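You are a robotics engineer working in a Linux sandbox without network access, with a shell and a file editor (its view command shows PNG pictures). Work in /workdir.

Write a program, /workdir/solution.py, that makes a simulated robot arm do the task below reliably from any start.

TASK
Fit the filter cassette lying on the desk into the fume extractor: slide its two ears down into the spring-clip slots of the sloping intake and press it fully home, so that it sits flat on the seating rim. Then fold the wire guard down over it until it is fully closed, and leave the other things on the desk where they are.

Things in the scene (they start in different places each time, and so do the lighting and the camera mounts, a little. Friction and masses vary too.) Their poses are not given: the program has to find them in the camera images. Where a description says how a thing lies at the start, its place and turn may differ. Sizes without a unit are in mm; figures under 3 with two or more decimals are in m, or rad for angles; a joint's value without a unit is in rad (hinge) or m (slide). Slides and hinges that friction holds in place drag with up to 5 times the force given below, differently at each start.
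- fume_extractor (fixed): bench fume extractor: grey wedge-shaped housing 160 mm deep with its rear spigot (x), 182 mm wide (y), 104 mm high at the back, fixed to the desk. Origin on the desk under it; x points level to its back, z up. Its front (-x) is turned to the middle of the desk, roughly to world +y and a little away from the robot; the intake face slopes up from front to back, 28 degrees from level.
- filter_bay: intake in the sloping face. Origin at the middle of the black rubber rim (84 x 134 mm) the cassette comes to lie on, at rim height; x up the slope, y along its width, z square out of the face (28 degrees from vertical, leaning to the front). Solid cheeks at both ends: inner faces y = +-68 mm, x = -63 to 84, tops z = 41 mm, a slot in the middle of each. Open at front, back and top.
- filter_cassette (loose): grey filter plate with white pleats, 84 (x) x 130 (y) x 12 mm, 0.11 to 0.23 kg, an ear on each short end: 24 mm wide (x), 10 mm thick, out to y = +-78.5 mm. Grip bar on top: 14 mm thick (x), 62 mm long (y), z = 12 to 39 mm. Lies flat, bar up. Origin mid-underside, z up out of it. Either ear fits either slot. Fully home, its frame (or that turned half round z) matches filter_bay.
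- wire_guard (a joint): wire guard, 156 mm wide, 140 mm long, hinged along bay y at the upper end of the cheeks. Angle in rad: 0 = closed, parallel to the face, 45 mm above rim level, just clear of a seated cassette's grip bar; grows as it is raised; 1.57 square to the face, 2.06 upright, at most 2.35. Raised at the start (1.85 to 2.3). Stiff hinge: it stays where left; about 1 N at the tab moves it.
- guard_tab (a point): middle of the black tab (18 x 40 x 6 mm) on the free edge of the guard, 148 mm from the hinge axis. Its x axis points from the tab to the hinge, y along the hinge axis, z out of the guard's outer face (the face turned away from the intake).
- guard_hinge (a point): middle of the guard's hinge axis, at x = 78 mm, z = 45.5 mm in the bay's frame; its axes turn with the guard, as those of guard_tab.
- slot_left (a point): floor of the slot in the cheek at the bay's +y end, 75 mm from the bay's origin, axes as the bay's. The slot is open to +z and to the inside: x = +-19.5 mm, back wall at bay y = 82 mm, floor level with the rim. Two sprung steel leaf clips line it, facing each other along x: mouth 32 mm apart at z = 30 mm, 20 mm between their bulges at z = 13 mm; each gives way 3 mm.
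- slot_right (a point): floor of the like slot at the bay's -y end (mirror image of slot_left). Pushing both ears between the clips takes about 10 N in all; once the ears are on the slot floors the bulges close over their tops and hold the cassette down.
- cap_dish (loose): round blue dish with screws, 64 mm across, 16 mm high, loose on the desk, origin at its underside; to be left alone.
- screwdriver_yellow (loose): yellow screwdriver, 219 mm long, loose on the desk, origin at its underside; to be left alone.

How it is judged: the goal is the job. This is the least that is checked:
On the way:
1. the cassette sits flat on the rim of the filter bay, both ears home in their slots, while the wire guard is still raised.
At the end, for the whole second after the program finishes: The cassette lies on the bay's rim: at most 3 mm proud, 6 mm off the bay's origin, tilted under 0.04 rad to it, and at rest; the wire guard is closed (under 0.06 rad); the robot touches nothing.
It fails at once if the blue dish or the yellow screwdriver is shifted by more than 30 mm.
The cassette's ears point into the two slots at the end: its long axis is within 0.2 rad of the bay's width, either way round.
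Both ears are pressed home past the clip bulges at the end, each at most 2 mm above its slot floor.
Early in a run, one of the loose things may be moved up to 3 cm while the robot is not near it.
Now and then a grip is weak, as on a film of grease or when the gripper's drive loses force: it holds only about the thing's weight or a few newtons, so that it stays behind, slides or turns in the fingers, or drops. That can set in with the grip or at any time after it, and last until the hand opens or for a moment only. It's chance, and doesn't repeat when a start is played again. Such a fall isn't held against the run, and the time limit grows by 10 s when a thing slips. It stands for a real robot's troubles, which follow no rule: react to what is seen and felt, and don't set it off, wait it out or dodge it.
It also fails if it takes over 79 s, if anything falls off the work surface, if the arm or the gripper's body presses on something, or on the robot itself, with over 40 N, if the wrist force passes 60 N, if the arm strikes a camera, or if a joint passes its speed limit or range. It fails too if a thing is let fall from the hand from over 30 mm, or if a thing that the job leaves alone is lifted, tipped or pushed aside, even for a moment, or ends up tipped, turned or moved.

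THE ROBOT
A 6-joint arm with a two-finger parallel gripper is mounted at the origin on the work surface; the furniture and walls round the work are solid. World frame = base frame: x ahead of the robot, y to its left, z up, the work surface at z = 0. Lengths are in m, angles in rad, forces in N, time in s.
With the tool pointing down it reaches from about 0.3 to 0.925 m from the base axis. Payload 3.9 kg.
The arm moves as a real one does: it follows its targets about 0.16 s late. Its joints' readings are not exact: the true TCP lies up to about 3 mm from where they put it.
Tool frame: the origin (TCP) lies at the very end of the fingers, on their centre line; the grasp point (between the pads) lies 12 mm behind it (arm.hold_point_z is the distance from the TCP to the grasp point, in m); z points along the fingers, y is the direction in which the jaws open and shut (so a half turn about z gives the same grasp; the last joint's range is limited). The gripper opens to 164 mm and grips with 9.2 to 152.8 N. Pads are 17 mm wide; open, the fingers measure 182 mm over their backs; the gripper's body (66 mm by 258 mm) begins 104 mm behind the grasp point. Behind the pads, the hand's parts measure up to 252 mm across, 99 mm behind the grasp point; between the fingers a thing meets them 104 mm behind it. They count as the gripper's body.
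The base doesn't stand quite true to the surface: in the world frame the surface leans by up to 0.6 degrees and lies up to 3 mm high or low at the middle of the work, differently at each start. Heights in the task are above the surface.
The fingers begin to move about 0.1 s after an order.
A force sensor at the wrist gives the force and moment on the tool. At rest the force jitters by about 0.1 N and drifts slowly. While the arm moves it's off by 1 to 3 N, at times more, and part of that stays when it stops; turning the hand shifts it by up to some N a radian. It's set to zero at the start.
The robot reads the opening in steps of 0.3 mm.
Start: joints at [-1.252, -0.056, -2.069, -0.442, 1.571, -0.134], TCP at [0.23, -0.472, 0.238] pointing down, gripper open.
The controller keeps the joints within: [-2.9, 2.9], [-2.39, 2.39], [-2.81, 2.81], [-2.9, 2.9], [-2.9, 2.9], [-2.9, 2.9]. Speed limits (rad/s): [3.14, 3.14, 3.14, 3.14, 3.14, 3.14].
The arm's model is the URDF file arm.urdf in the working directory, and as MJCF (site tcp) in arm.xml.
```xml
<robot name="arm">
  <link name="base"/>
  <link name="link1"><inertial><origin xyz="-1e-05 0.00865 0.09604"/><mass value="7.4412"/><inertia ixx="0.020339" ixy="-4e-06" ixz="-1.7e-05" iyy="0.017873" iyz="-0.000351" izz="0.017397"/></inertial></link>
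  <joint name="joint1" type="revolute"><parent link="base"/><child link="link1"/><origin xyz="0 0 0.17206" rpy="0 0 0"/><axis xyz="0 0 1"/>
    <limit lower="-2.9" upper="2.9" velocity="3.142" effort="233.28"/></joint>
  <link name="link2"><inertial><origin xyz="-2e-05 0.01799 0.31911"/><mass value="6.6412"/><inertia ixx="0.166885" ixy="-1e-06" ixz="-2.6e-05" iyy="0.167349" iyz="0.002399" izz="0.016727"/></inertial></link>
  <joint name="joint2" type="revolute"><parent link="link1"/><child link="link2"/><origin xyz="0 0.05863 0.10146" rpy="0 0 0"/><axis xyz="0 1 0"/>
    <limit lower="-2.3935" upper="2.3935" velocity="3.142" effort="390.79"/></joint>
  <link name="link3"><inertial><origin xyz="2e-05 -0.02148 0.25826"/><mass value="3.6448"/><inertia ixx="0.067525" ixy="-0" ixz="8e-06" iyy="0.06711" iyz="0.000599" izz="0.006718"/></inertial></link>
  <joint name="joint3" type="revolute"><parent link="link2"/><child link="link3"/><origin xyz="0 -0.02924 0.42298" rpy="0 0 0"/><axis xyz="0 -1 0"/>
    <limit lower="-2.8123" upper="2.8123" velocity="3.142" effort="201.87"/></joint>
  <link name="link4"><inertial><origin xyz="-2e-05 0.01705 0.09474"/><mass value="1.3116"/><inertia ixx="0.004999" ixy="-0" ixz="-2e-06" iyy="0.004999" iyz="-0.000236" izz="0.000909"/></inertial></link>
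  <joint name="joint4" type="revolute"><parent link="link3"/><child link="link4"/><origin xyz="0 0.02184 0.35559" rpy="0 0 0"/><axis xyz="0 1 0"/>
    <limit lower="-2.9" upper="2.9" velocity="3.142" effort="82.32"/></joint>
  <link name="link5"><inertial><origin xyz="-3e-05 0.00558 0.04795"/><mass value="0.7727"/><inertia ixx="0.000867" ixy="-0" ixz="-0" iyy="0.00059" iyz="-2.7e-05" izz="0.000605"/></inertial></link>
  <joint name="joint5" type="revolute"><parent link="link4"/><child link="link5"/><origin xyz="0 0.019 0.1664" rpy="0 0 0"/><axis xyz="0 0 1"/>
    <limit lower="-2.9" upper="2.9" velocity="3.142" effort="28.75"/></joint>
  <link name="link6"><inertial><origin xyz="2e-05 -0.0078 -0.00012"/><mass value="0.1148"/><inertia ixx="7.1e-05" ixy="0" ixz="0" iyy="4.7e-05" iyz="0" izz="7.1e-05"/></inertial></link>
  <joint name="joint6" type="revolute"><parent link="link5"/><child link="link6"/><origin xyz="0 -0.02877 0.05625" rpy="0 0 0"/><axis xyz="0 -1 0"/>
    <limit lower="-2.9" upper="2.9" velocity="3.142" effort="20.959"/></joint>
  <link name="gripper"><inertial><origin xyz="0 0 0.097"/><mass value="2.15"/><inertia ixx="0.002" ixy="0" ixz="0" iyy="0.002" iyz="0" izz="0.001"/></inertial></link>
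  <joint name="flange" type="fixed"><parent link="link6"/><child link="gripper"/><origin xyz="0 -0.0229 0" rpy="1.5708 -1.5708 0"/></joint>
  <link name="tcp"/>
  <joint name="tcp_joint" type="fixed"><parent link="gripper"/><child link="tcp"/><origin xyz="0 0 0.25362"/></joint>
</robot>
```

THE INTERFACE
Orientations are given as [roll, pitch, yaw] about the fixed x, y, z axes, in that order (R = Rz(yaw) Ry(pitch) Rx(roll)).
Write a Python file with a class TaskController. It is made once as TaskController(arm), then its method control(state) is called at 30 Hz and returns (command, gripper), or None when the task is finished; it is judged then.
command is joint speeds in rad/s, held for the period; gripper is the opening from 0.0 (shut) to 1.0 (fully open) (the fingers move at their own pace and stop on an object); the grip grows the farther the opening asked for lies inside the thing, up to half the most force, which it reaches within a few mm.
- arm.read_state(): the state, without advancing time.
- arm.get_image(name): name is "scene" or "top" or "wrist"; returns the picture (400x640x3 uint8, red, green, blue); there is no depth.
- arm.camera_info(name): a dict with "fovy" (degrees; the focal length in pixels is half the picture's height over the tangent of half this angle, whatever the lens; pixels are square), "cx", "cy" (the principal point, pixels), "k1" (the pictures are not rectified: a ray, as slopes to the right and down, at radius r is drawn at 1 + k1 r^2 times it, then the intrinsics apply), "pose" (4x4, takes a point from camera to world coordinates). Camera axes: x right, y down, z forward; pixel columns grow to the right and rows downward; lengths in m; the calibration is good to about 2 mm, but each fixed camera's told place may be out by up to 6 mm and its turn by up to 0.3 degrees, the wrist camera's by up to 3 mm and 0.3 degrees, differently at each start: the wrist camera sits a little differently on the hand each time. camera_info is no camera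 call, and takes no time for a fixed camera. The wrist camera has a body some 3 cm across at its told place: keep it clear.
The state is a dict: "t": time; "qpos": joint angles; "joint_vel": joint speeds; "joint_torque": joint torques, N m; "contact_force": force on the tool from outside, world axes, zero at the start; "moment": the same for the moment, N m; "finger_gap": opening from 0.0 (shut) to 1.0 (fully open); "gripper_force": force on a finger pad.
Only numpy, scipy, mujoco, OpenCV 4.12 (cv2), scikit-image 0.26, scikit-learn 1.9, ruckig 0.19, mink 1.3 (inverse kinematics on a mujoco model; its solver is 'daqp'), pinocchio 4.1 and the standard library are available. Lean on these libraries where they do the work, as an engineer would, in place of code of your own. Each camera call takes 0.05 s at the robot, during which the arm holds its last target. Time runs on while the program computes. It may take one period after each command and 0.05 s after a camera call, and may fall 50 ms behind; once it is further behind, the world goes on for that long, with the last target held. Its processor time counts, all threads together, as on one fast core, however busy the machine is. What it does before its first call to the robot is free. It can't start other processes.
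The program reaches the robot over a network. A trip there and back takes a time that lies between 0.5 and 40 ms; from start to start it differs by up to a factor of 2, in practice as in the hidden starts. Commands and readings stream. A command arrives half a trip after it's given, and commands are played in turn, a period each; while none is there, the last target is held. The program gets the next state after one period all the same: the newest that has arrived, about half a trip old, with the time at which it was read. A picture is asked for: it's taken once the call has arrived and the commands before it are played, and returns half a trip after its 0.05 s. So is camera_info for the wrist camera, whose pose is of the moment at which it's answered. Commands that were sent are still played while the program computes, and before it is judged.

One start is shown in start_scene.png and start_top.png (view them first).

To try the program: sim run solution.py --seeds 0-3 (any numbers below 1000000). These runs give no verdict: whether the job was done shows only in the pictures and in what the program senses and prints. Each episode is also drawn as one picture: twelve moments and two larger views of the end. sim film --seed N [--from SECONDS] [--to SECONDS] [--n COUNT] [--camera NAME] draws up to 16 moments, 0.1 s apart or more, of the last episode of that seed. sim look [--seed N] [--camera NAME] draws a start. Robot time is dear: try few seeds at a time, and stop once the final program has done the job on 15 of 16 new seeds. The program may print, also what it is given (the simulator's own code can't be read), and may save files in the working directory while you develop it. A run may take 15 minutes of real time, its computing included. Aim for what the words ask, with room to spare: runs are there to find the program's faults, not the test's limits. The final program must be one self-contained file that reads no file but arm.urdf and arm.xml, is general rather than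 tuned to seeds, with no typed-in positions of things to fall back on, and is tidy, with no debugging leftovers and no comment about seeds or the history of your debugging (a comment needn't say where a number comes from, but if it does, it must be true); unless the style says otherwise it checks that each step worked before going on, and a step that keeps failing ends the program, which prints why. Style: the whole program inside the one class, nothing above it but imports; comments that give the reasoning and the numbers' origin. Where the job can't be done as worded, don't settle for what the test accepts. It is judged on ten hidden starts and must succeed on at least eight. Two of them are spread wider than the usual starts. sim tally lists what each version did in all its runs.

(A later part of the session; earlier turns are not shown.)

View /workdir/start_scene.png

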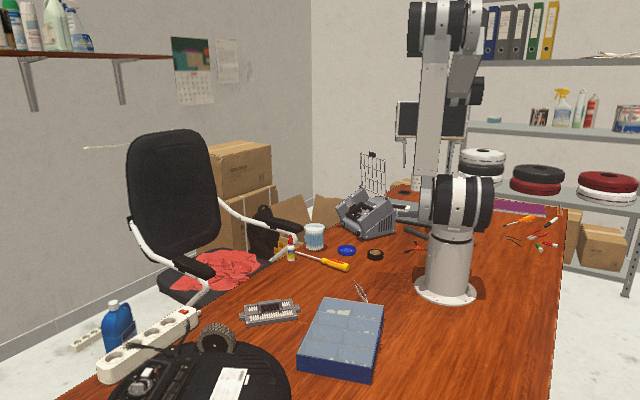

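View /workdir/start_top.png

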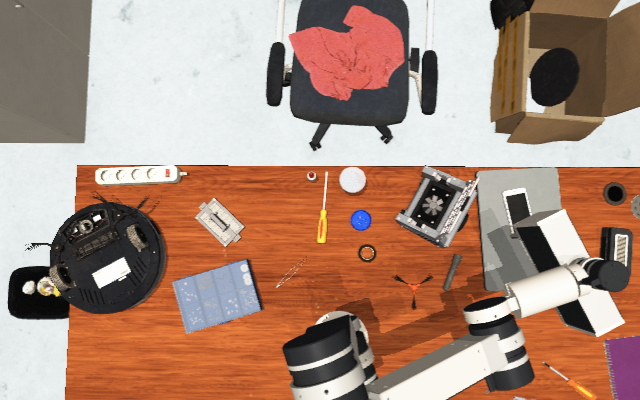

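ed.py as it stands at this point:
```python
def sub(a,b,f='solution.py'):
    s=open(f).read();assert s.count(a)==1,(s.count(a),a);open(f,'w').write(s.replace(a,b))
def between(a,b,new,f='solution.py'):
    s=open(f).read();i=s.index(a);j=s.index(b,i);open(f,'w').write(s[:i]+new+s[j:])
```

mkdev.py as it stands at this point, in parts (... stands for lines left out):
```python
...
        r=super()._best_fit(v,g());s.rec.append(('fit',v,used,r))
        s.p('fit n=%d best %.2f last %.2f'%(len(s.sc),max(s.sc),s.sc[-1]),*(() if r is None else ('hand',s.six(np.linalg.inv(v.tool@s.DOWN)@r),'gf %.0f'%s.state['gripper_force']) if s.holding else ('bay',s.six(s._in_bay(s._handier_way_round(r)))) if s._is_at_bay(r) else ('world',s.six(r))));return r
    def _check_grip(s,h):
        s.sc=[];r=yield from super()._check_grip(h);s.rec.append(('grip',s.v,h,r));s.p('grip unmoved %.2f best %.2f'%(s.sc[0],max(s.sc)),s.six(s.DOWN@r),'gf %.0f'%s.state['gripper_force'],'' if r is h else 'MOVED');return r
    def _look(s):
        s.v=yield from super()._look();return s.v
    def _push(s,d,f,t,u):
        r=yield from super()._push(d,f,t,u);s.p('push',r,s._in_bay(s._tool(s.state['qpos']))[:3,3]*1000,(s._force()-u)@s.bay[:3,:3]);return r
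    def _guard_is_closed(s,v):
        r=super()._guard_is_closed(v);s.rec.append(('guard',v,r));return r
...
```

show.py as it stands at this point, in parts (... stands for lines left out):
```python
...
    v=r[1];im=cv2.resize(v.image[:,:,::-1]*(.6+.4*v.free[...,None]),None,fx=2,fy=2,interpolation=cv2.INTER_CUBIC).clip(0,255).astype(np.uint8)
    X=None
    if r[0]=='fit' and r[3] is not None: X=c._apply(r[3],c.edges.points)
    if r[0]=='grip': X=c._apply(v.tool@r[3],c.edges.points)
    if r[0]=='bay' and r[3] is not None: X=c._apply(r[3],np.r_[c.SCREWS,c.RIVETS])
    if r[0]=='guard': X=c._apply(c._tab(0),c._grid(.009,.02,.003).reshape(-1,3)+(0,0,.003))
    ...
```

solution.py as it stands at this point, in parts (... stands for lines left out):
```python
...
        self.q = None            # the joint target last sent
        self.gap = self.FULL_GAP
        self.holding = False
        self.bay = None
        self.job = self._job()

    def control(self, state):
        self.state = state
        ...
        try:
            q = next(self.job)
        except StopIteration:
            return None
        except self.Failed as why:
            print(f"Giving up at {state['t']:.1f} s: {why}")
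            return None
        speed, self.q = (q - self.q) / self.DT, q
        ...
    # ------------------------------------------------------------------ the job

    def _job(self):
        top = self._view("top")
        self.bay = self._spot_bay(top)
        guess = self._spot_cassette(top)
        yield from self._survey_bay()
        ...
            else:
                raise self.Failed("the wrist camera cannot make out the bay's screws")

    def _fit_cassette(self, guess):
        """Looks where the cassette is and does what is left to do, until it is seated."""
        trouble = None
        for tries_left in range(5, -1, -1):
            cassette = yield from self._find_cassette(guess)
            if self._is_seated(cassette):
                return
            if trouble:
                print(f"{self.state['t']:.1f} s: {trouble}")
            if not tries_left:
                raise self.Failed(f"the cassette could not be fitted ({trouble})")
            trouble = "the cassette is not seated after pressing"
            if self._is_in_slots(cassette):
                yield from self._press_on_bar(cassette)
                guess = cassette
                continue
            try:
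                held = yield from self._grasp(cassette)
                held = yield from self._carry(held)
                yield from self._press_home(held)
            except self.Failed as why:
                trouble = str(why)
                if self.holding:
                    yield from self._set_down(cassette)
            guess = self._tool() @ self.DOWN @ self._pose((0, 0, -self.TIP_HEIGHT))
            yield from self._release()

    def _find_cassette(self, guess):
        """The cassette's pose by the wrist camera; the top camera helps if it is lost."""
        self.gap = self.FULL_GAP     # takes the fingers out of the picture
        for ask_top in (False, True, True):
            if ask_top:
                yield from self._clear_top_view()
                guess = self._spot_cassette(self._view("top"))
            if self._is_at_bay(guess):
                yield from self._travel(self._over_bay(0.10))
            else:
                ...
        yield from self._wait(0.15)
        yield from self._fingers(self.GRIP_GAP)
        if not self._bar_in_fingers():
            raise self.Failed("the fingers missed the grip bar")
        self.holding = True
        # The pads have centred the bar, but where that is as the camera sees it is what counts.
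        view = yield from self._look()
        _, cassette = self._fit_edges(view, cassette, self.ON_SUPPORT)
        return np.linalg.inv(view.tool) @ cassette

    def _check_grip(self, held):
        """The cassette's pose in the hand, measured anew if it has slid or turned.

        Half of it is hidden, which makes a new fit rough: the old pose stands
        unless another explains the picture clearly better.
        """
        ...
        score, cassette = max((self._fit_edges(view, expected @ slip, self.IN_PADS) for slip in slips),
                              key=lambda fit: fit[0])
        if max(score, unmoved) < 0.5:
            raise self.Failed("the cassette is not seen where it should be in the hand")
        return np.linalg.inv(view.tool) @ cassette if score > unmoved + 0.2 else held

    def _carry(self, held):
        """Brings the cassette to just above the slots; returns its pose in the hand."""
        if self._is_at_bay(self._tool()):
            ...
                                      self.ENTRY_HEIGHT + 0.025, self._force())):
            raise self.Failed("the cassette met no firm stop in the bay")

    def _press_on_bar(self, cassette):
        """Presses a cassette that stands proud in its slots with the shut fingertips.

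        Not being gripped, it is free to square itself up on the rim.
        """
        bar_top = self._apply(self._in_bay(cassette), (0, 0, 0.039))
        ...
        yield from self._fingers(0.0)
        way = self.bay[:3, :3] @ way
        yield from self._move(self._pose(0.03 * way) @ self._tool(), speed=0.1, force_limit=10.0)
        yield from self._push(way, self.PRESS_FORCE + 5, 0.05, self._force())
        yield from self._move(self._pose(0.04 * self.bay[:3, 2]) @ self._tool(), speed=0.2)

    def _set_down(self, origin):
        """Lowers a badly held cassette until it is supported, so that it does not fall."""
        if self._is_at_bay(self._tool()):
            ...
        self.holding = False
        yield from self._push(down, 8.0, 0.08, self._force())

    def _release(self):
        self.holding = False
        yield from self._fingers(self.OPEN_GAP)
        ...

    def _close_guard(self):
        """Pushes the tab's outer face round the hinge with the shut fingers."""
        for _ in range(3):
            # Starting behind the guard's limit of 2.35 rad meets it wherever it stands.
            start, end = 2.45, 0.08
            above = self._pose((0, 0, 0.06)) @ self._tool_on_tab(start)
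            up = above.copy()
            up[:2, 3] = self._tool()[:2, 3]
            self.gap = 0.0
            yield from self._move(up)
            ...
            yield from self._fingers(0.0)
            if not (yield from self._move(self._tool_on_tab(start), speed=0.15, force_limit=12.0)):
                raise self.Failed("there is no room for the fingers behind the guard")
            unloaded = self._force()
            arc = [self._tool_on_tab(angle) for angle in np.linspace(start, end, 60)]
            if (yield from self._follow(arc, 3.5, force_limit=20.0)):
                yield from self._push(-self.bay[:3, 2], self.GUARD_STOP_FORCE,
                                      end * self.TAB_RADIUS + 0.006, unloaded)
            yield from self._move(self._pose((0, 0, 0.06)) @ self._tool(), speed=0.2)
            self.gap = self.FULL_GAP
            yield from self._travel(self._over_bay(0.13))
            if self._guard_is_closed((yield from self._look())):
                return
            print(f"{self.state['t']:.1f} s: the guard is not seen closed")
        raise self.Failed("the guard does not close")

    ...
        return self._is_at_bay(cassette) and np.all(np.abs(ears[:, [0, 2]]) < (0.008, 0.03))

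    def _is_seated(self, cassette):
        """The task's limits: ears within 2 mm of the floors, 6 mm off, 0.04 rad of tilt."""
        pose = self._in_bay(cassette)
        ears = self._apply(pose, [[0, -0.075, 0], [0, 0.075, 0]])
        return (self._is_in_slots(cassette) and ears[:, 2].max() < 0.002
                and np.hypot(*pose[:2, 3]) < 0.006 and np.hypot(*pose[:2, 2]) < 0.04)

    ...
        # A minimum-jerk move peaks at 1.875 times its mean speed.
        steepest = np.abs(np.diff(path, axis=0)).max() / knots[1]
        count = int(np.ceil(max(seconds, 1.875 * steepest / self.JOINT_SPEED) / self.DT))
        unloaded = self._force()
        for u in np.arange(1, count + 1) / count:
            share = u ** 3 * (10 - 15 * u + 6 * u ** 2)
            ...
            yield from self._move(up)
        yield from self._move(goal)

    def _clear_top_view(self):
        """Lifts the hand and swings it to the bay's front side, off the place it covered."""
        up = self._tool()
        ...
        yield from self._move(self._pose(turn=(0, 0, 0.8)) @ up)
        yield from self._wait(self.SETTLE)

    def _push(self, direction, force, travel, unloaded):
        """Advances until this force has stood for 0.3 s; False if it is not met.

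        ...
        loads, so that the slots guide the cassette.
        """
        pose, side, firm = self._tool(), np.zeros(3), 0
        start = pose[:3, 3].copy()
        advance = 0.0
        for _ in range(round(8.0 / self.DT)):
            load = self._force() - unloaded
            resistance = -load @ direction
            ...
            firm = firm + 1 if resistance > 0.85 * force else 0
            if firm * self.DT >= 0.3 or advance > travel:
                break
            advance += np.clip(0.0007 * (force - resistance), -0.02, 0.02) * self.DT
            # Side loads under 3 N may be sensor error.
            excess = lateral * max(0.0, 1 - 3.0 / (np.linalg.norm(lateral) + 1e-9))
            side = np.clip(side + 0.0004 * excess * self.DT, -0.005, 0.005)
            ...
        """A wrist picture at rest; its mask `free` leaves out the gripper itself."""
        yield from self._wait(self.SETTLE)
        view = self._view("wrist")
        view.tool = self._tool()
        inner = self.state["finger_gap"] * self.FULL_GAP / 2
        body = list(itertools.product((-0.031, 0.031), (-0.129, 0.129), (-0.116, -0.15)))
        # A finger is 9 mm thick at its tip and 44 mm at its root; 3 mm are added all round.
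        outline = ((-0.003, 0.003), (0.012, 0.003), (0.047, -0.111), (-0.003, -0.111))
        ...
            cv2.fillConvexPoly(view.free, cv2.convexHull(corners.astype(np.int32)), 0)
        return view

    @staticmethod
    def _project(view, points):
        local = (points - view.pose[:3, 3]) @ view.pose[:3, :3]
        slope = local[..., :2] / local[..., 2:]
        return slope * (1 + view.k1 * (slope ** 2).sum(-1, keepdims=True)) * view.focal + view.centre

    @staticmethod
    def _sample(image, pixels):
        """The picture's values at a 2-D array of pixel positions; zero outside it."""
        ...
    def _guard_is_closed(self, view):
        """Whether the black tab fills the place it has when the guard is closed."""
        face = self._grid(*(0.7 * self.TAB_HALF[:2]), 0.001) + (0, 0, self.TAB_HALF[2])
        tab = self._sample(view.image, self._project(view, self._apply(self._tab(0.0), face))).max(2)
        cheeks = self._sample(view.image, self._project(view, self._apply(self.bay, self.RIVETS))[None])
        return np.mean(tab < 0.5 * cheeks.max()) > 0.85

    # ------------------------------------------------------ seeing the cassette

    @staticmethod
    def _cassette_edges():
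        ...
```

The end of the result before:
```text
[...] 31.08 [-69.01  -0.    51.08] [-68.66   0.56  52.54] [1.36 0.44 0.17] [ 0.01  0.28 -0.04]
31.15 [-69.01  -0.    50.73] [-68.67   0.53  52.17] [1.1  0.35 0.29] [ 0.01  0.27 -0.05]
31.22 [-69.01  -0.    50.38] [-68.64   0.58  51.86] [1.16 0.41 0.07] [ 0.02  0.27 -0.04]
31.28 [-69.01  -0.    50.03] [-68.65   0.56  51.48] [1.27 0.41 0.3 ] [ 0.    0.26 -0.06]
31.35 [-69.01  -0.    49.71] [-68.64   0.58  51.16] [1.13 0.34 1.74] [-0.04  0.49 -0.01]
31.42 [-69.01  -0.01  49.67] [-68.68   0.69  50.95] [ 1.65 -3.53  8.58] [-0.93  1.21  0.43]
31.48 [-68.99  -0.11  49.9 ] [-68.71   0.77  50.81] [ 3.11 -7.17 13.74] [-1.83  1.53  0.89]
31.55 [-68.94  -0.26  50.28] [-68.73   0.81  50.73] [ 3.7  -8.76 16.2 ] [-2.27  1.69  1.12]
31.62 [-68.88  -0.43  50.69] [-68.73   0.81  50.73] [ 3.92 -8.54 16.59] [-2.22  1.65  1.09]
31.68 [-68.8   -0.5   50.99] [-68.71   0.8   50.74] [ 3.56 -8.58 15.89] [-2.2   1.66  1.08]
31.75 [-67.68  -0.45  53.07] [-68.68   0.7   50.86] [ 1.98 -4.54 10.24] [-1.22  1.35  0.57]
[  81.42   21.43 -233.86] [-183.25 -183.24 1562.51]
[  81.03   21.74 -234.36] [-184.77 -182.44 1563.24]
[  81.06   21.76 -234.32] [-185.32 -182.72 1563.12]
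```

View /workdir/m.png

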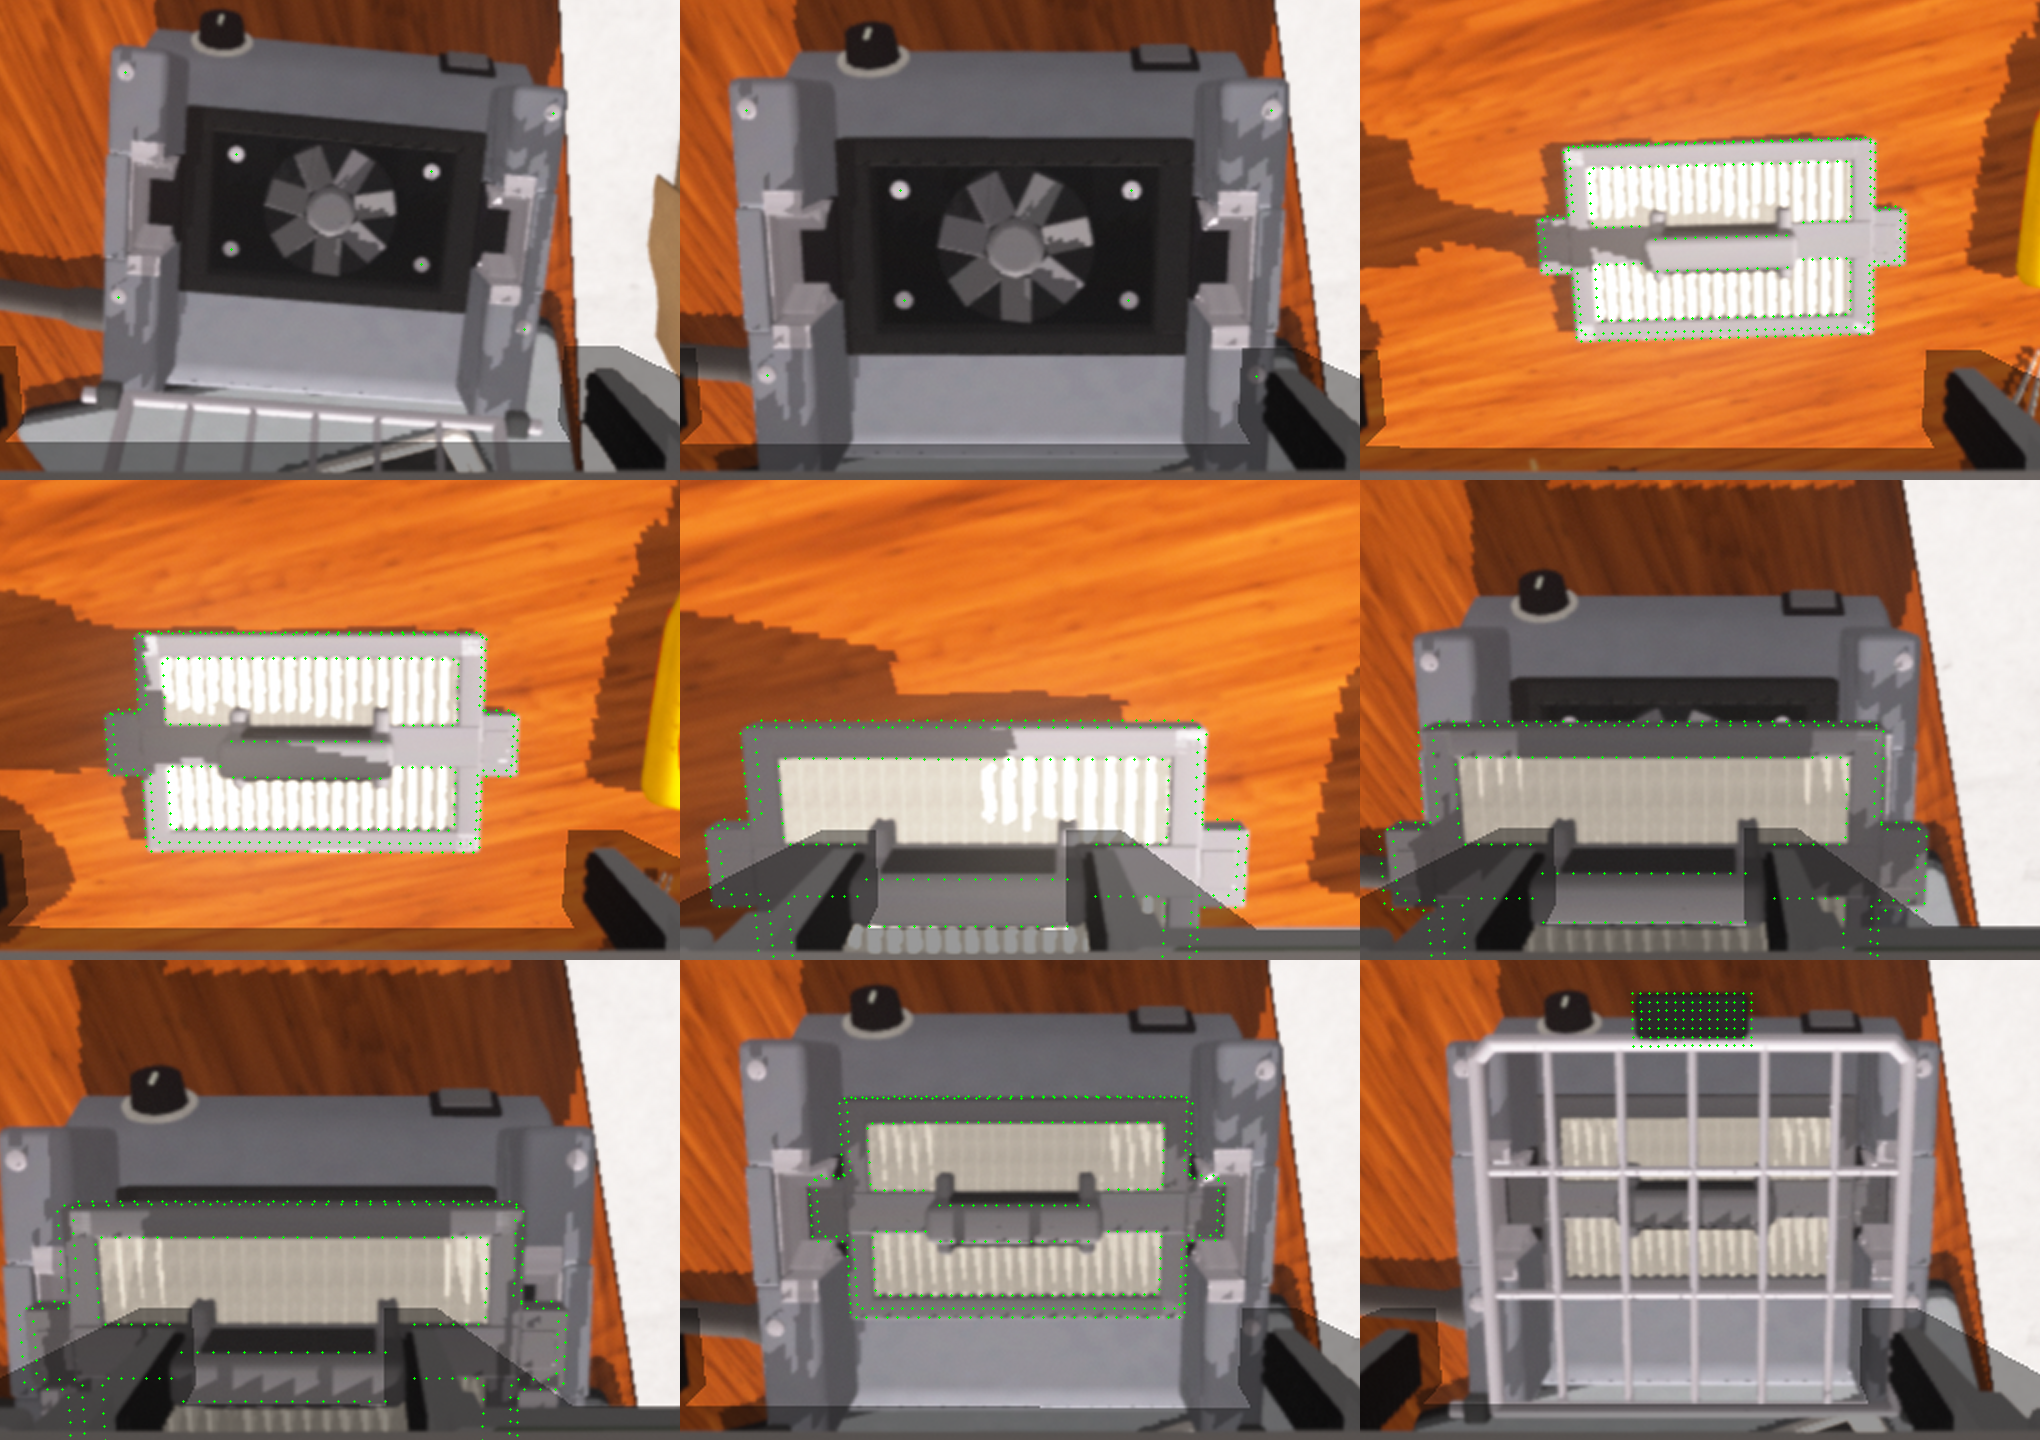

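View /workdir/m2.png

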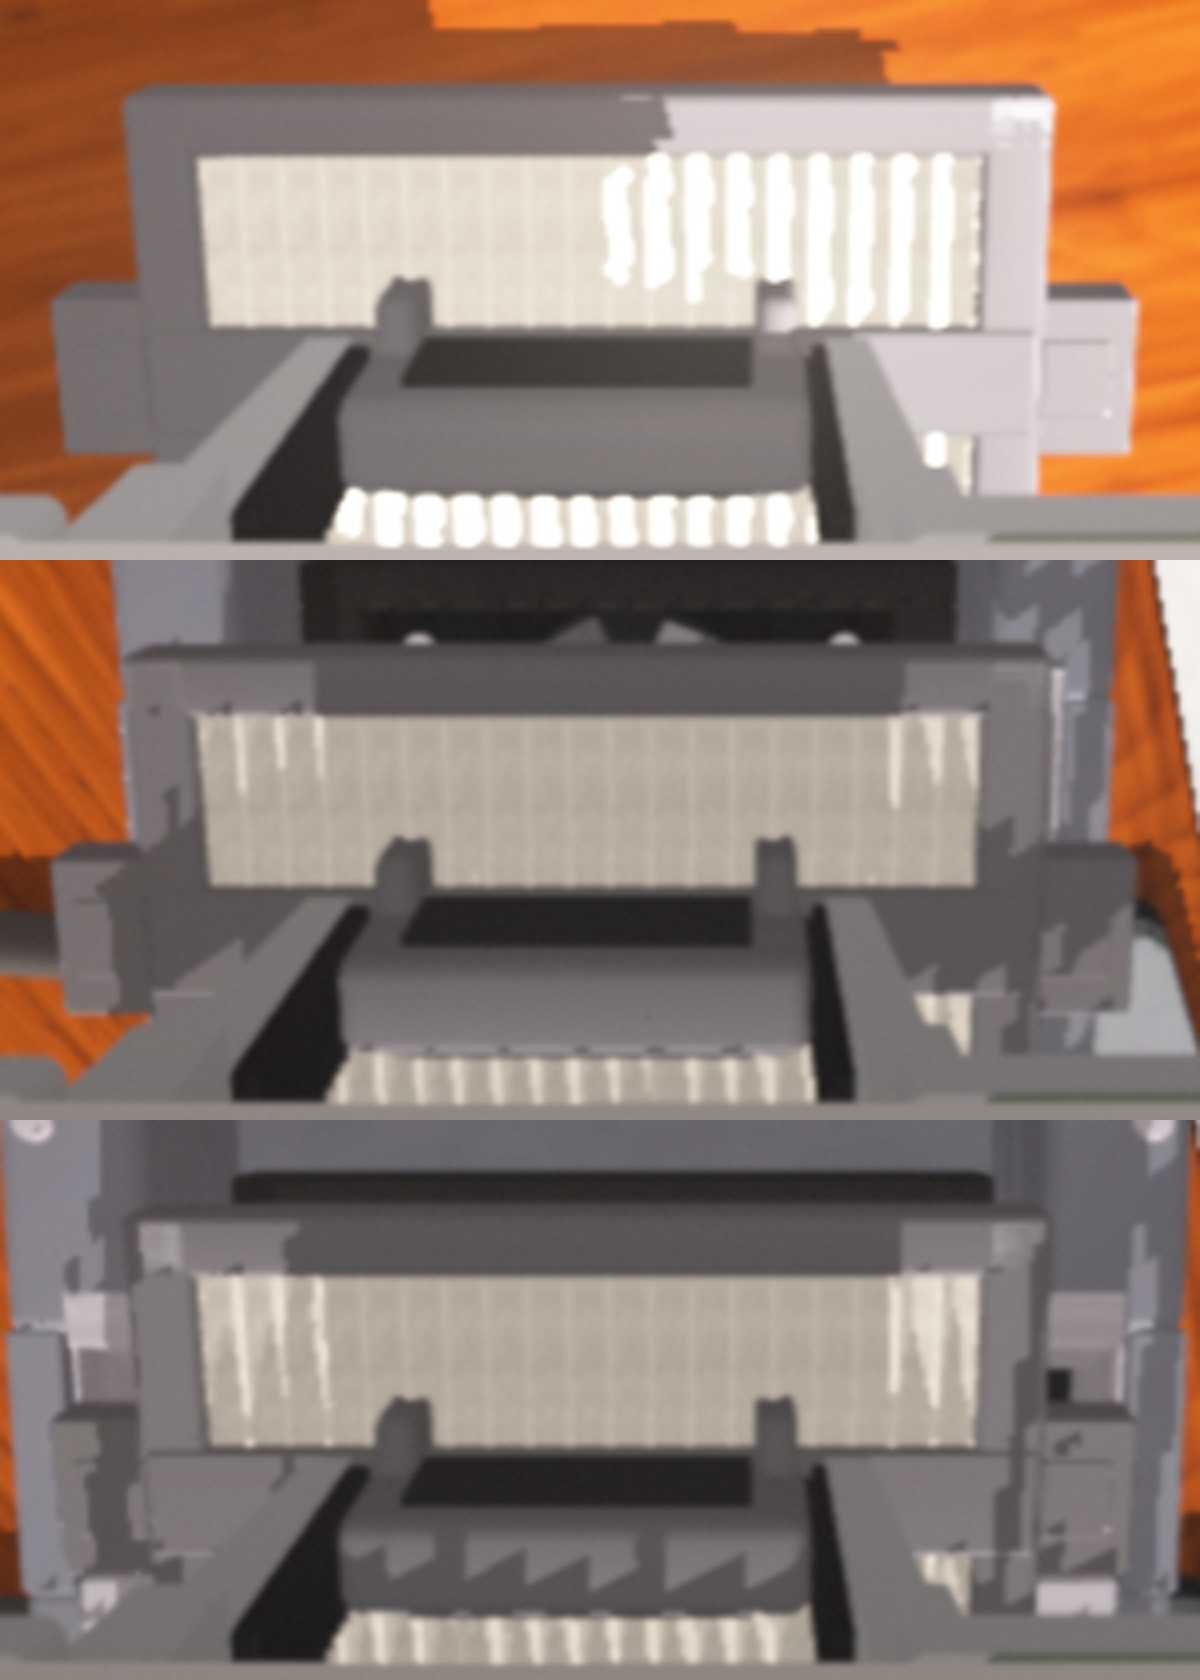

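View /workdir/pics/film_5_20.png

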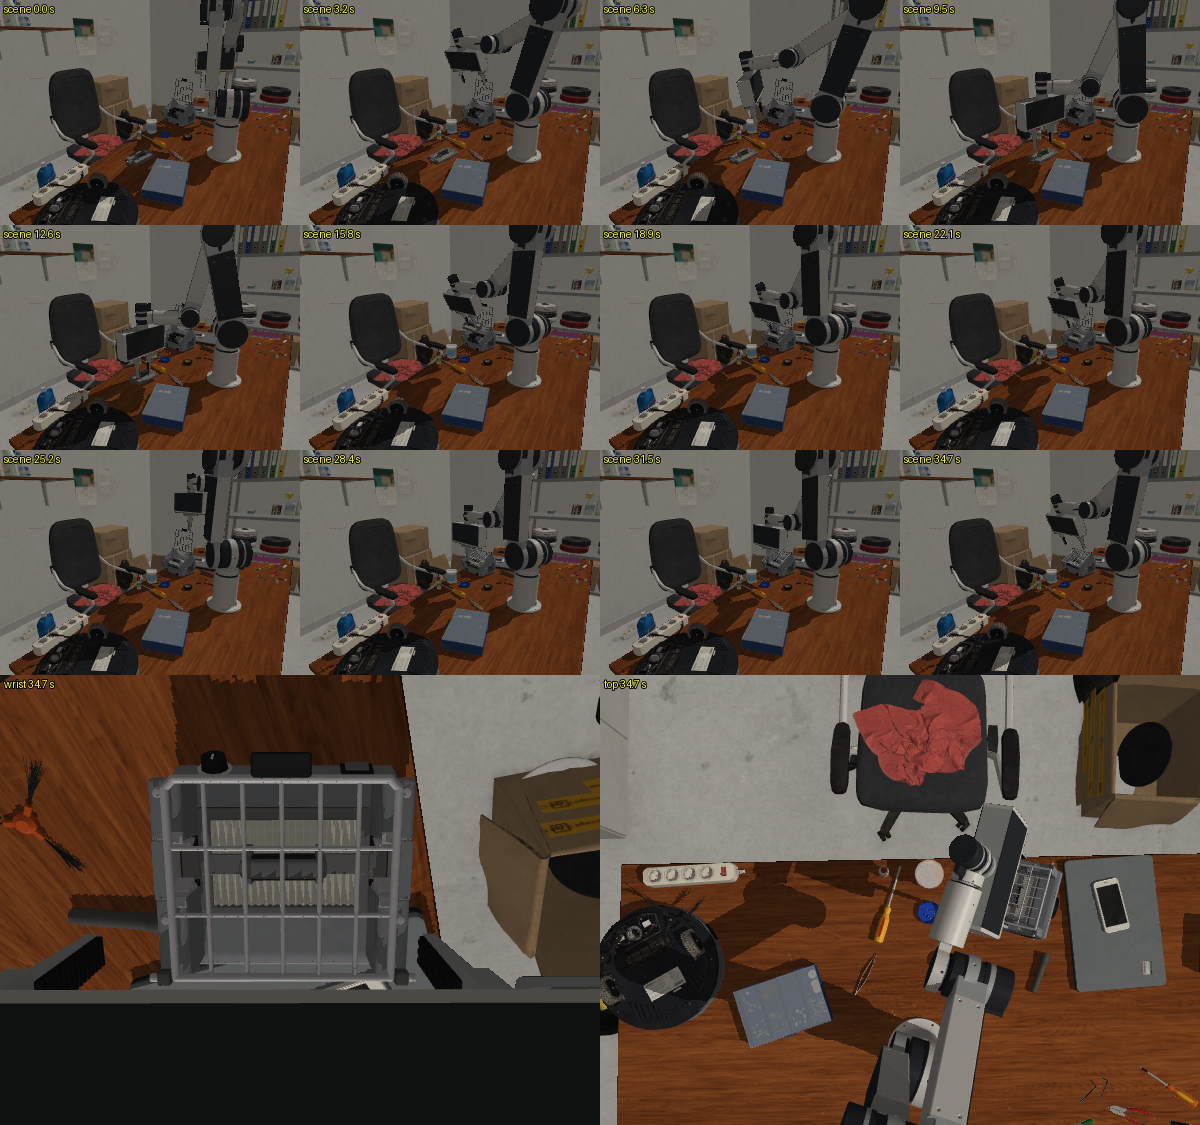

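```bash
cd /workdir; python3 - <<'E'
from ed import *
sub('''        self.bay = None
''','''        self.bay = None
        self.tool_in_camera = None
''')
sub('''        top = self._view("top")
        self.bay =''','''        camera = self.arm.camera_info("wrist")["pose"]
        self.tool_in_camera = np.linalg.inv(camera) @ self._tool()
        top = self._view("top")
        self.bay =''')
sub('''        view.tool = self._tool()
''','''        # Taken from the camera's pose, as the loaded arm sags a little below its target.
        view.tool = view.pose @ self.tool_in_camera
''')
sub('''        body = list(itertools.product((-0.031, 0.031),''','''        # The body's visible edge is 28 mm from the axis, measured.
        body = list(itertools.product((-0.028, 0.028),''')
between('    def _fit_cassette','    def _find_cassette','''    def _fit_cassette(self, guess):
        """Looks where the cassette is and does what is left to do, until it is seated."""
        pressed = False
        for _ in range(8):
            cassette = yield from self._find_cassette(guess)
            if pressed and self._is_seated(cassette):
                return
            if self._is_in_slots(cassette):
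                pressed, guess = (yield from self._press_on_bar(cassette)), cassette
                continue
            pressed = False
            try:
                held = yield from self._grasp(cassette)
                yield from self._lift(held)
                yield from self._insert(held)
            except self.Failed as why:
                if self.holding:
                    raise        # opening the hand now would let the cassette fall
                print(f"{self.state['t']:.1f} s: {why}; trying again")
            guess = self._tool() @ np.linalg.inv(self._grip_pose())
            yield from self._release()
        raise self.Failed("the cassette is still not seated after repeated tries")

''')
sub('''                yield from self._clear_top_view()
                guess = self._spot_cassette(self._view("top"))
''','''                guess = self._spot_cassette((yield from self._look_from_top()))
''')
sub('''            raise self.Failed("the fingers missed the grip bar")
''','''            raise self.Failed("the fingers missed the grip bar")
        if self.state["gripper_force"] < 20.0:       # a sound grip gives 76 N
            raise self.Failed("the grip has no force")
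''')
sub('''has slid or turned.

''','''has slid or turned; None if unseen.

''')
sub('''            raise self.Failed("the cassette is not seen where it should be in the hand")''','''            return None''')
between('    def _carry','    def _press_on_bar','''    def _lift(self, held):
        """Lifts the cassette clear. A short first lift shows a failing grip while a fall is harmless."""
        start = self._tool()
        at_bay = self._is_at_bay(start)
        up = self.bay[:3, 2] if at_bay else np.array([0.0, 0.0, 1.0])
        yield from self._move(self._pose(0.02 * up) @ start, speed=0.1)
        now = yield from self._check_grip(held)
        slid = 0.0 if now is None else np.linalg.norm(now[:3, 3] - held[:3, 3])
        if now is None or slid > 0.004:
            yield from self._move(self._pose(min(slid, 0.02) * up) @ start, speed=0.025, force_limit=6.0)
            self.holding = False
            raise self.Failed("the cassette shifted in the fingers as it was lifted")
        rise = 0.05 if at_bay else max(0.02, self.CARRY_HEIGHT + self.TIP_HEIGHT - start[2, 3])
        yield from self._move(self._pose(rise * up) @ start, speed=0.3)

    def _insert(self, held):
        """Carries the cassette to the bay and slides it down the slots until it stops."""
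        # 100 mm out along the bay's axis is in front of and above the cheeks.
        yield from self._move(self._tool_to_place(held, 0.10), speed=0.45)
        # The grip is checked there and again just above the slots.
        for _ in range(2):
            now = yield from self._check_grip(held)
            held = held if now is None else now
            yield from self._move(self._tool_to_place(held, self.ENTRY_HEIGHT), speed=0.1, force_limit=10.0)
        # The spare travel allows for the bar sliding in the pads.
        if not (yield from self._push(-self.bay[:3, 2], self.PRESS_FORCE, self.ENTRY_HEIGHT + 0.025)):
            self.holding = False
            raise self.Failed("the cassette met no firm stop in the bay")

''')
sub('''"""Presses a cassette that stands proud in its slots with the shut fingertips.

        Not being gripped, it is free to square itself up on the rim.''','''"""Presses on the bar with the shut fingertips; True if they met a firm stop.

        In the stiff grip one ear may land before the other. Pressed in its
        middle and not gripped, the cassette is free to lie down flat on the rim.''')
sub('''        yield from self._push(way, self.PRESS_FORCE + 5, 0.05, self._force())
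        yield from self._move(self._pose(0.04 * self.bay[:3, 2]) @ self._tool(), speed=0.2)
''','''        firm = yield from self._push(way, self.PRESS_FORCE, 0.05)
        yield from self._move(self._pose(0.04 * self.bay[:3, 2]) @ self._tool(), speed=0.2)
        return firm
''')
between('    def _set_down','    def _release','')
sub('''        for _ in range(3):
            # Starting behind the guard's limit of 2.35 rad meets it wherever it stands.
            start, end = 2.45, 0.08
''','''        # Starting behind the guard's limit of 2.35 rad meets it wherever it stands.
        # The last 0.04 rad (6 mm) are done by feel.
        start, end = 2.45, 0.04
        for _ in range(2):
''')
between('''            unloaded = self._force()
            arc''','''            yield from self._move(self._pose((0, 0, 0.06)) @ self._tool()''','''            arc = [self._tool_on_tab(angle) for angle in np.linspace(start, end, 60)]
            at_stop = False
            if (yield from self._follow(arc, 4.0, force_limit=20.0)):
                at_stop = yield from self._push(-self.bay[:3, 2], self.GUARD_STOP_FORCE, 0.014)
''')
sub("if self._guard_is_closed((yield from self._look())):","if at_stop and self._guard_is_closed((yield from self._look())):")
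sub("the guard is not seen closed","the guard is not both felt and seen to be closed")
sub('''        """The task's limits: ears within 2 mm of the floors, 6 mm off, 0.04 rad of tilt."""''','''        """Centred, flat and down.

        The camera gives the height to 2 or 3 mm. That tells home from an ear
        caught on the clips' bulges, 13 mm up; the firm press vouches for the rest.
        """''')
sub("ears[:, 2].max() < 0.002","ears[:, 2].max() < 0.004")
between('    def _clear_top_view','    def _push','')
sub("force, travel, unloaded):","force, travel):")
sub('''        start = pose[:3, 3].copy()
        advance = 0.0
        for _ in range(round(8.0 / self.DT)):''','''        start, unloaded, advance = pose[:3, 3].copy(), self._force(), 0.0
        for _ in range(round(11.0 / self.DT)):''')
sub('''            advance += np.clip(0.0007 * (force - resistance), -0.02, 0.02) * self.DT
''','''            # 10 mm/s at most: with the arm's lag and its stiffness of some 20 N/mm
            # (from logged contacts), even a hard stop then gives little over 30 N.
            advance += 0.0004 * (force - max(resistance, 0.0)) * self.DT
''')
sub('''    @staticmethod
    def _project''','''    def _look_from_top(self):
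        """A top picture, for which the arm is swung up and out to its left, and back."""
        up = self._tool()
        up[2, 3] = 2 * self.CARRY_HEIGHT
        yield from self._move(up)
        swing = 1.4 - np.arctan2(up[1, 3], up[0, 3])
        arc = [self._pose(turn=(0, 0, angle)) @ up for angle in np.linspace(0, swing, 20)]
        yield from self._follow(arc, 1.5)
        yield from self._wait(self.SETTLE)
        view = self._view("top")
        yield from self._follow(arc[::-1], 1.5)
        return view

    @staticmethod
    def _project''')
between('        tab = self._sample(view.image','    # ------------------------------------------------------ seeing the cassette','''        tab = self._sample(view.image, self._project(view, self._apply(self._tab(0.0), face)))
        rivets = self._sample(view.image, self._project(view, self._apply(self.bay, self.RIVETS))[None])
        # Shaded wood is dark too, but coloured.
        return np.mean((tab.max(2) < 0.6 * rivets.max()) * self._colourless(tab)) > 0.8

''')
sub("def _push(s,d,f,t,u):\n        r=yield from super()._push(d,f,t,u)","def _push(s,d,f,t):\n        u=s._force();r=yield from super()._push(d,f,t)",'mkdev.py')
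sub("s.six(s.DOWN@r),'gf","r is not None and s.six(s.DOWN@r),'gf",'mkdev.py')
sub("if r[0]=='grip': X","if r[0]=='grip' and r[3] is not None: X",'show.py')
E
python3 mkdev.py; sim run dev.py --seeds 10-13
```

```text
seed 10: ran (41.69 s, 1.87 s of it while the program computed)
  peaks (forces smoothed over 0.04 s; joint_speed as a share of its limit): {'wrist_N': 47.91, 'joint_speed': 0.54}
  printed:
    d/r8712.pkl
      [3.7] bay (array([  3.4,  -5.4,  -3.9, -45.9,  -2.6, -58. ]), array([ 416.1, -266.1,   77.1]), np.float64(-2.08))
      [4.7] bay (array([-0.2,  0.2,  0.1,  5.2,  2.6, -0.3]), array([ 416.4, -266.1,   77.1]), np.float64(-2.08))
      [7.2] fit n=2 best 0.96 last 0.95 world [ 405.6  224.5   -1.6    0.    -0.  3030.2]
      [8.2] fit n=2 best 0.85 last 0.80 world [ 405.9  224.6   -1.5    0.    -0.  3031. ]
      [11.9] grip unmoved 0.86 best 0.86 [  0.7  -1.2 -15.7  -0.7  -2.9   2.8] gf 77 
      [14.9] grip unmoved 0.84 best 0.84 [  0.7  -1.2 -15.7  -0.7  -2.9   2.8] gf 77 
      [16.3] grip unmoved 0.82 best 0.82 [  0.7  -1.2 -15.7  -0.7  -2.9   2.8] gf 77 
      [23.2] push True [-0.5  1.  14.2] [ 0.5 -9.  35. ]
      [24.9] fit n=19 best 0.84 last 0.49 bay [-0.7 -0.9 -1.2 27.5 64.6 -1.9]
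      [28.6] push True [ 2.1 -1.7 41.1] [-0.1 -9.1 23.1]
      [29.7] fit n=20 best 0.82 last 0.75 bay [ 0.3 -0.7 -2.3  0.  -0.  -1.7]
      [38.7] push True [-69.6   0.4  52.7] [ 2.8 -7.2 12.9]
    Done at 40.3 s: cassette seen seated, guard seen closed.
    q3min -2.54
seed 11: ran (39.48 s, 1.13 s of it while the program computed)
  peaks (forces smoothed over 0.04 s; joint_speed as a share of its limit): {'wrist_N': 38.05, 'joint_speed': 0.54}
  printed:
    d/r0290.pkl
      [3.7] bay (array([ -3.2,   3.7,  -3.2, -31.2, -10.8, -72.3]), array([ 399.9, -246.6,   74.7]), np.float64(-2.15))
      [4.6] bay (array([ 0. , -0.3,  0.8,  1.1, -1.5, -0.2]), array([ 399.8, -246.1,   75.4]), np.float64(-2.15))
      [6.8] fit n=2 best 0.98 last 0.98 world [379.5 256.   -7.8   0.    0.   68.8]
      [7.8] fit n=2 best 0.94 last 0.94 world [379.8 256.2  -6.6   0.    0.   69.2]
      [11.4] grip unmoved 0.54 best 0.98 [  0.7   2.4 -16.1   0.1 -20.2  -1.3] gf 76 MOVED
      [14.7] grip unmoved 0.51 best 0.91 [  0.5   2.4 -15.9   0.1 -12.   -1.3] gf 76 MOVED
      [16.2] grip unmoved 0.89 best 0.89 [  0.5   2.4 -15.9   0.1 -12.   -1.3] gf 76 
      [22.2] push True [-0.5 -1.9 16.5] [ 0.2 -8.4 28.5]
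      [23.9] fit n=2 best 0.94 last 0.94 bay [ 0.9 -0.1 -2.8 -0.  -0.   2.7]
      [27.0] push True [ 0.9  1.  41.2] [  2.8 -13.4  30.5]
      [28.1] fit n=2 best 0.88 last 0.86 bay [ 0.7  0.4 -2.8 -0.  -0.   3.7]
      [36.5] push True [-69.5   0.6  53.4] [ 2.6 -7.4 12.3]
    Done at 38.1 s: cassette seen seated, guard seen closed.
    q3min -2.56
seed 12: ran (68.53 s, 3.99 s of it while the program computed)
  peaks (forces smoothed over 0.04 s; joint_speed as a share of its limit): {'wrist_N': 46.59, 'joint_speed': 0.57}
  printed:
    d/r4950.pkl
      [3.7] bay (array([   0.8,   -2.6,    1.3,  -51.6,   -3.7, -107.2]), array([ 384.6, -254.1,   80.5]), np.float64(-2.07))
      [4.7] bay (array([-0.3,  0.6,  1.3, -3.5,  1.7, -0.2]), array([ 385.6, -253.6,   81.6]), np.float64(-2.07))
      [7.1] fit n=2 best 0.88 last 0.88 world [ 394.3  274.3   -0.3    0.    -0.  3031.8]
      [8.2] fit n=2 best 0.88 last 0.88 world [ 394.3  274.1   -0.8    0.    -0.  3032.6]
      [11.8] grip unmoved 0.87 best 0.87 [  0.3   0.7 -15.2   0.4  -0.7  -0.3] gf 76 
      [15.0] grip unmoved 0.74 best 0.74 [  0.3   0.7 -15.2   0.4  -0.7  -0.3] gf 76 
      [16.5] grip unmoved 0.75 best 0.75 [  0.3   0.7 -15.2   0.4  -0.7  -0.3] gf 76 
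      [22.9] push True [-0.3  0.1 12.6] [-0.6 -4.5 25. ]
      [24.6] fit n=20 best 0.83 last 0.83 bay [ 0.6  0.1 -3.  -0.  -0.   0.4]
      [28.6] push True [ 0.5  1.1 37.5] [  1.  -12.6  30.8]
      [29.7] fit n=1 best 0.90 last 0.90 bay [ -0.6   0.9  -1.4 -11.2  48.1   0. ]
      [33.1] push True [ 1.3  2.4 37.5] [  1.2 -10.7  29.1]
      [34.3] fit n=19 best 0.90 last 0.43 bay [ -0.7   1.6  -1.9 -30.7  51.5  -2. ]
      [38.3] push True [ 1.4  3.8 37.5] [ 1.  -5.8 24.1]
      [39.4] fit n=19 best 0.90 last 0.36 bay [ -0.8   2.2  -1.7 -31.   52.4  -1.2]
      [44.2] push True [ 1.4  3.8 37.5] [-0.4 -6.1 31.1]
      [45.3] fit n=19 best 0.89 last 0.38 bay [ -0.5   1.9  -1.6 -20.2  48.6  -1.5]
      [49.4] push True [ 1.3  3.6 37.5] [ 1.4 -9.4 29.2]
      [50.6] fit n=19 best 0.93 last 0.40 bay [ -0.6   2.5  -2.  -34.1  49.6  -2. ]
      [55.2] push True [ 1.6  3.4 37.5] [-0.8 -2.3 25.8]
      [56.4] fit n=2 best 0.81 last 0.81 bay [ 0.6  2.2 -2.8 -0.  -0.  -1.2]
      [65.5] push True [-69.6   0.4  50. ] [ 2.8 -6.8 12.7]
    Done at 67.1 s: cassette seen seated, guard seen closed.
    q3min -2.49
seed 13: ran (44.22 s, 0.97 s of it while the program computed)
  peaks (forces smoothed over 0.04 s; joint_speed as a share of its limit): {'wrist_N': 34.9, 'joint_speed': 0.54}
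  printed:
    d/r3686.pkl
      [3.8] bay (array([  0.7,  -5.4,  -2.6, -33.1,   7.3, -57.7]), array([ 417.3, -212.7,   77. ]), np.float64(-2.02))
      [4.7] bay (array([ 0.2, -0. ,  0.1,  3.7, -2.1, -0.2]), array([ 417.3, -212.8,   77.2]), np.float64(-2.02))
      [6.8] fit n=2 best 0.91 last 0.86 world [408.3 183.   -0.   -0.    0.  104.8]
      [7.9] fit n=2 best 0.90 last 0.87 world [408.5 183.1  -0.3  -0.    0.  105.3]
      [11.5] grip unmoved 0.97 best 0.97 [  0.5   2.7 -15.3   0.   -1.1  -1.8] gf 76 
      [14.2] grip unmoved 0.78 best 0.78 [  0.5   2.7 -15.3   0.   -1.1  -1.8] gf 76 
      [15.5] grip unmoved 0.78 best 0.78 [  0.5   2.7 -15.3   0.   -1.1  -1.8] gf 76 
      [21.7] push True [-0.5 -2.1 14.9] [ 0.4 -9.3 33.1]
      [23.4] fit n=1 best 0.89 last 0.89 bay [  1.1   0.3  -1.7 -20.9 -44.8  -0.6]
      [26.8] push True [-0.7  1.9 38.9] [ 0.  -9.5 26. ]
      [27.9] fit n=1 best 0.84 last 0.84 bay [  0.9   0.7  -1.7  27.8 -35.2  -0.4]
      [31.1] push True [-0.6  0.5 38.8] [  1.8 -13.4  30.8]
      [32.3] fit n=2 best 0.83 last 0.82 bay [ 0.1  1.3 -2.1 -0.  -0.   1.1]
      [41.2] push True [-69.6   0.4  50.9] [ 2.8 -7.1 12.3]
    Done at 42.8 s: cassette seen seated, guard seen closed.
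    q3min -2.58
seed 10 drawn, picture: /workdir/pics/film_9_10.png
seed 11 drawn, picture: /workdir/pics/film_9_11.png
seed 12 drawn, picture: /workdir/pics/film_9_12.png
seed 13 drawn, picture: /workdir/pics/film_9_13.png
4 run
```

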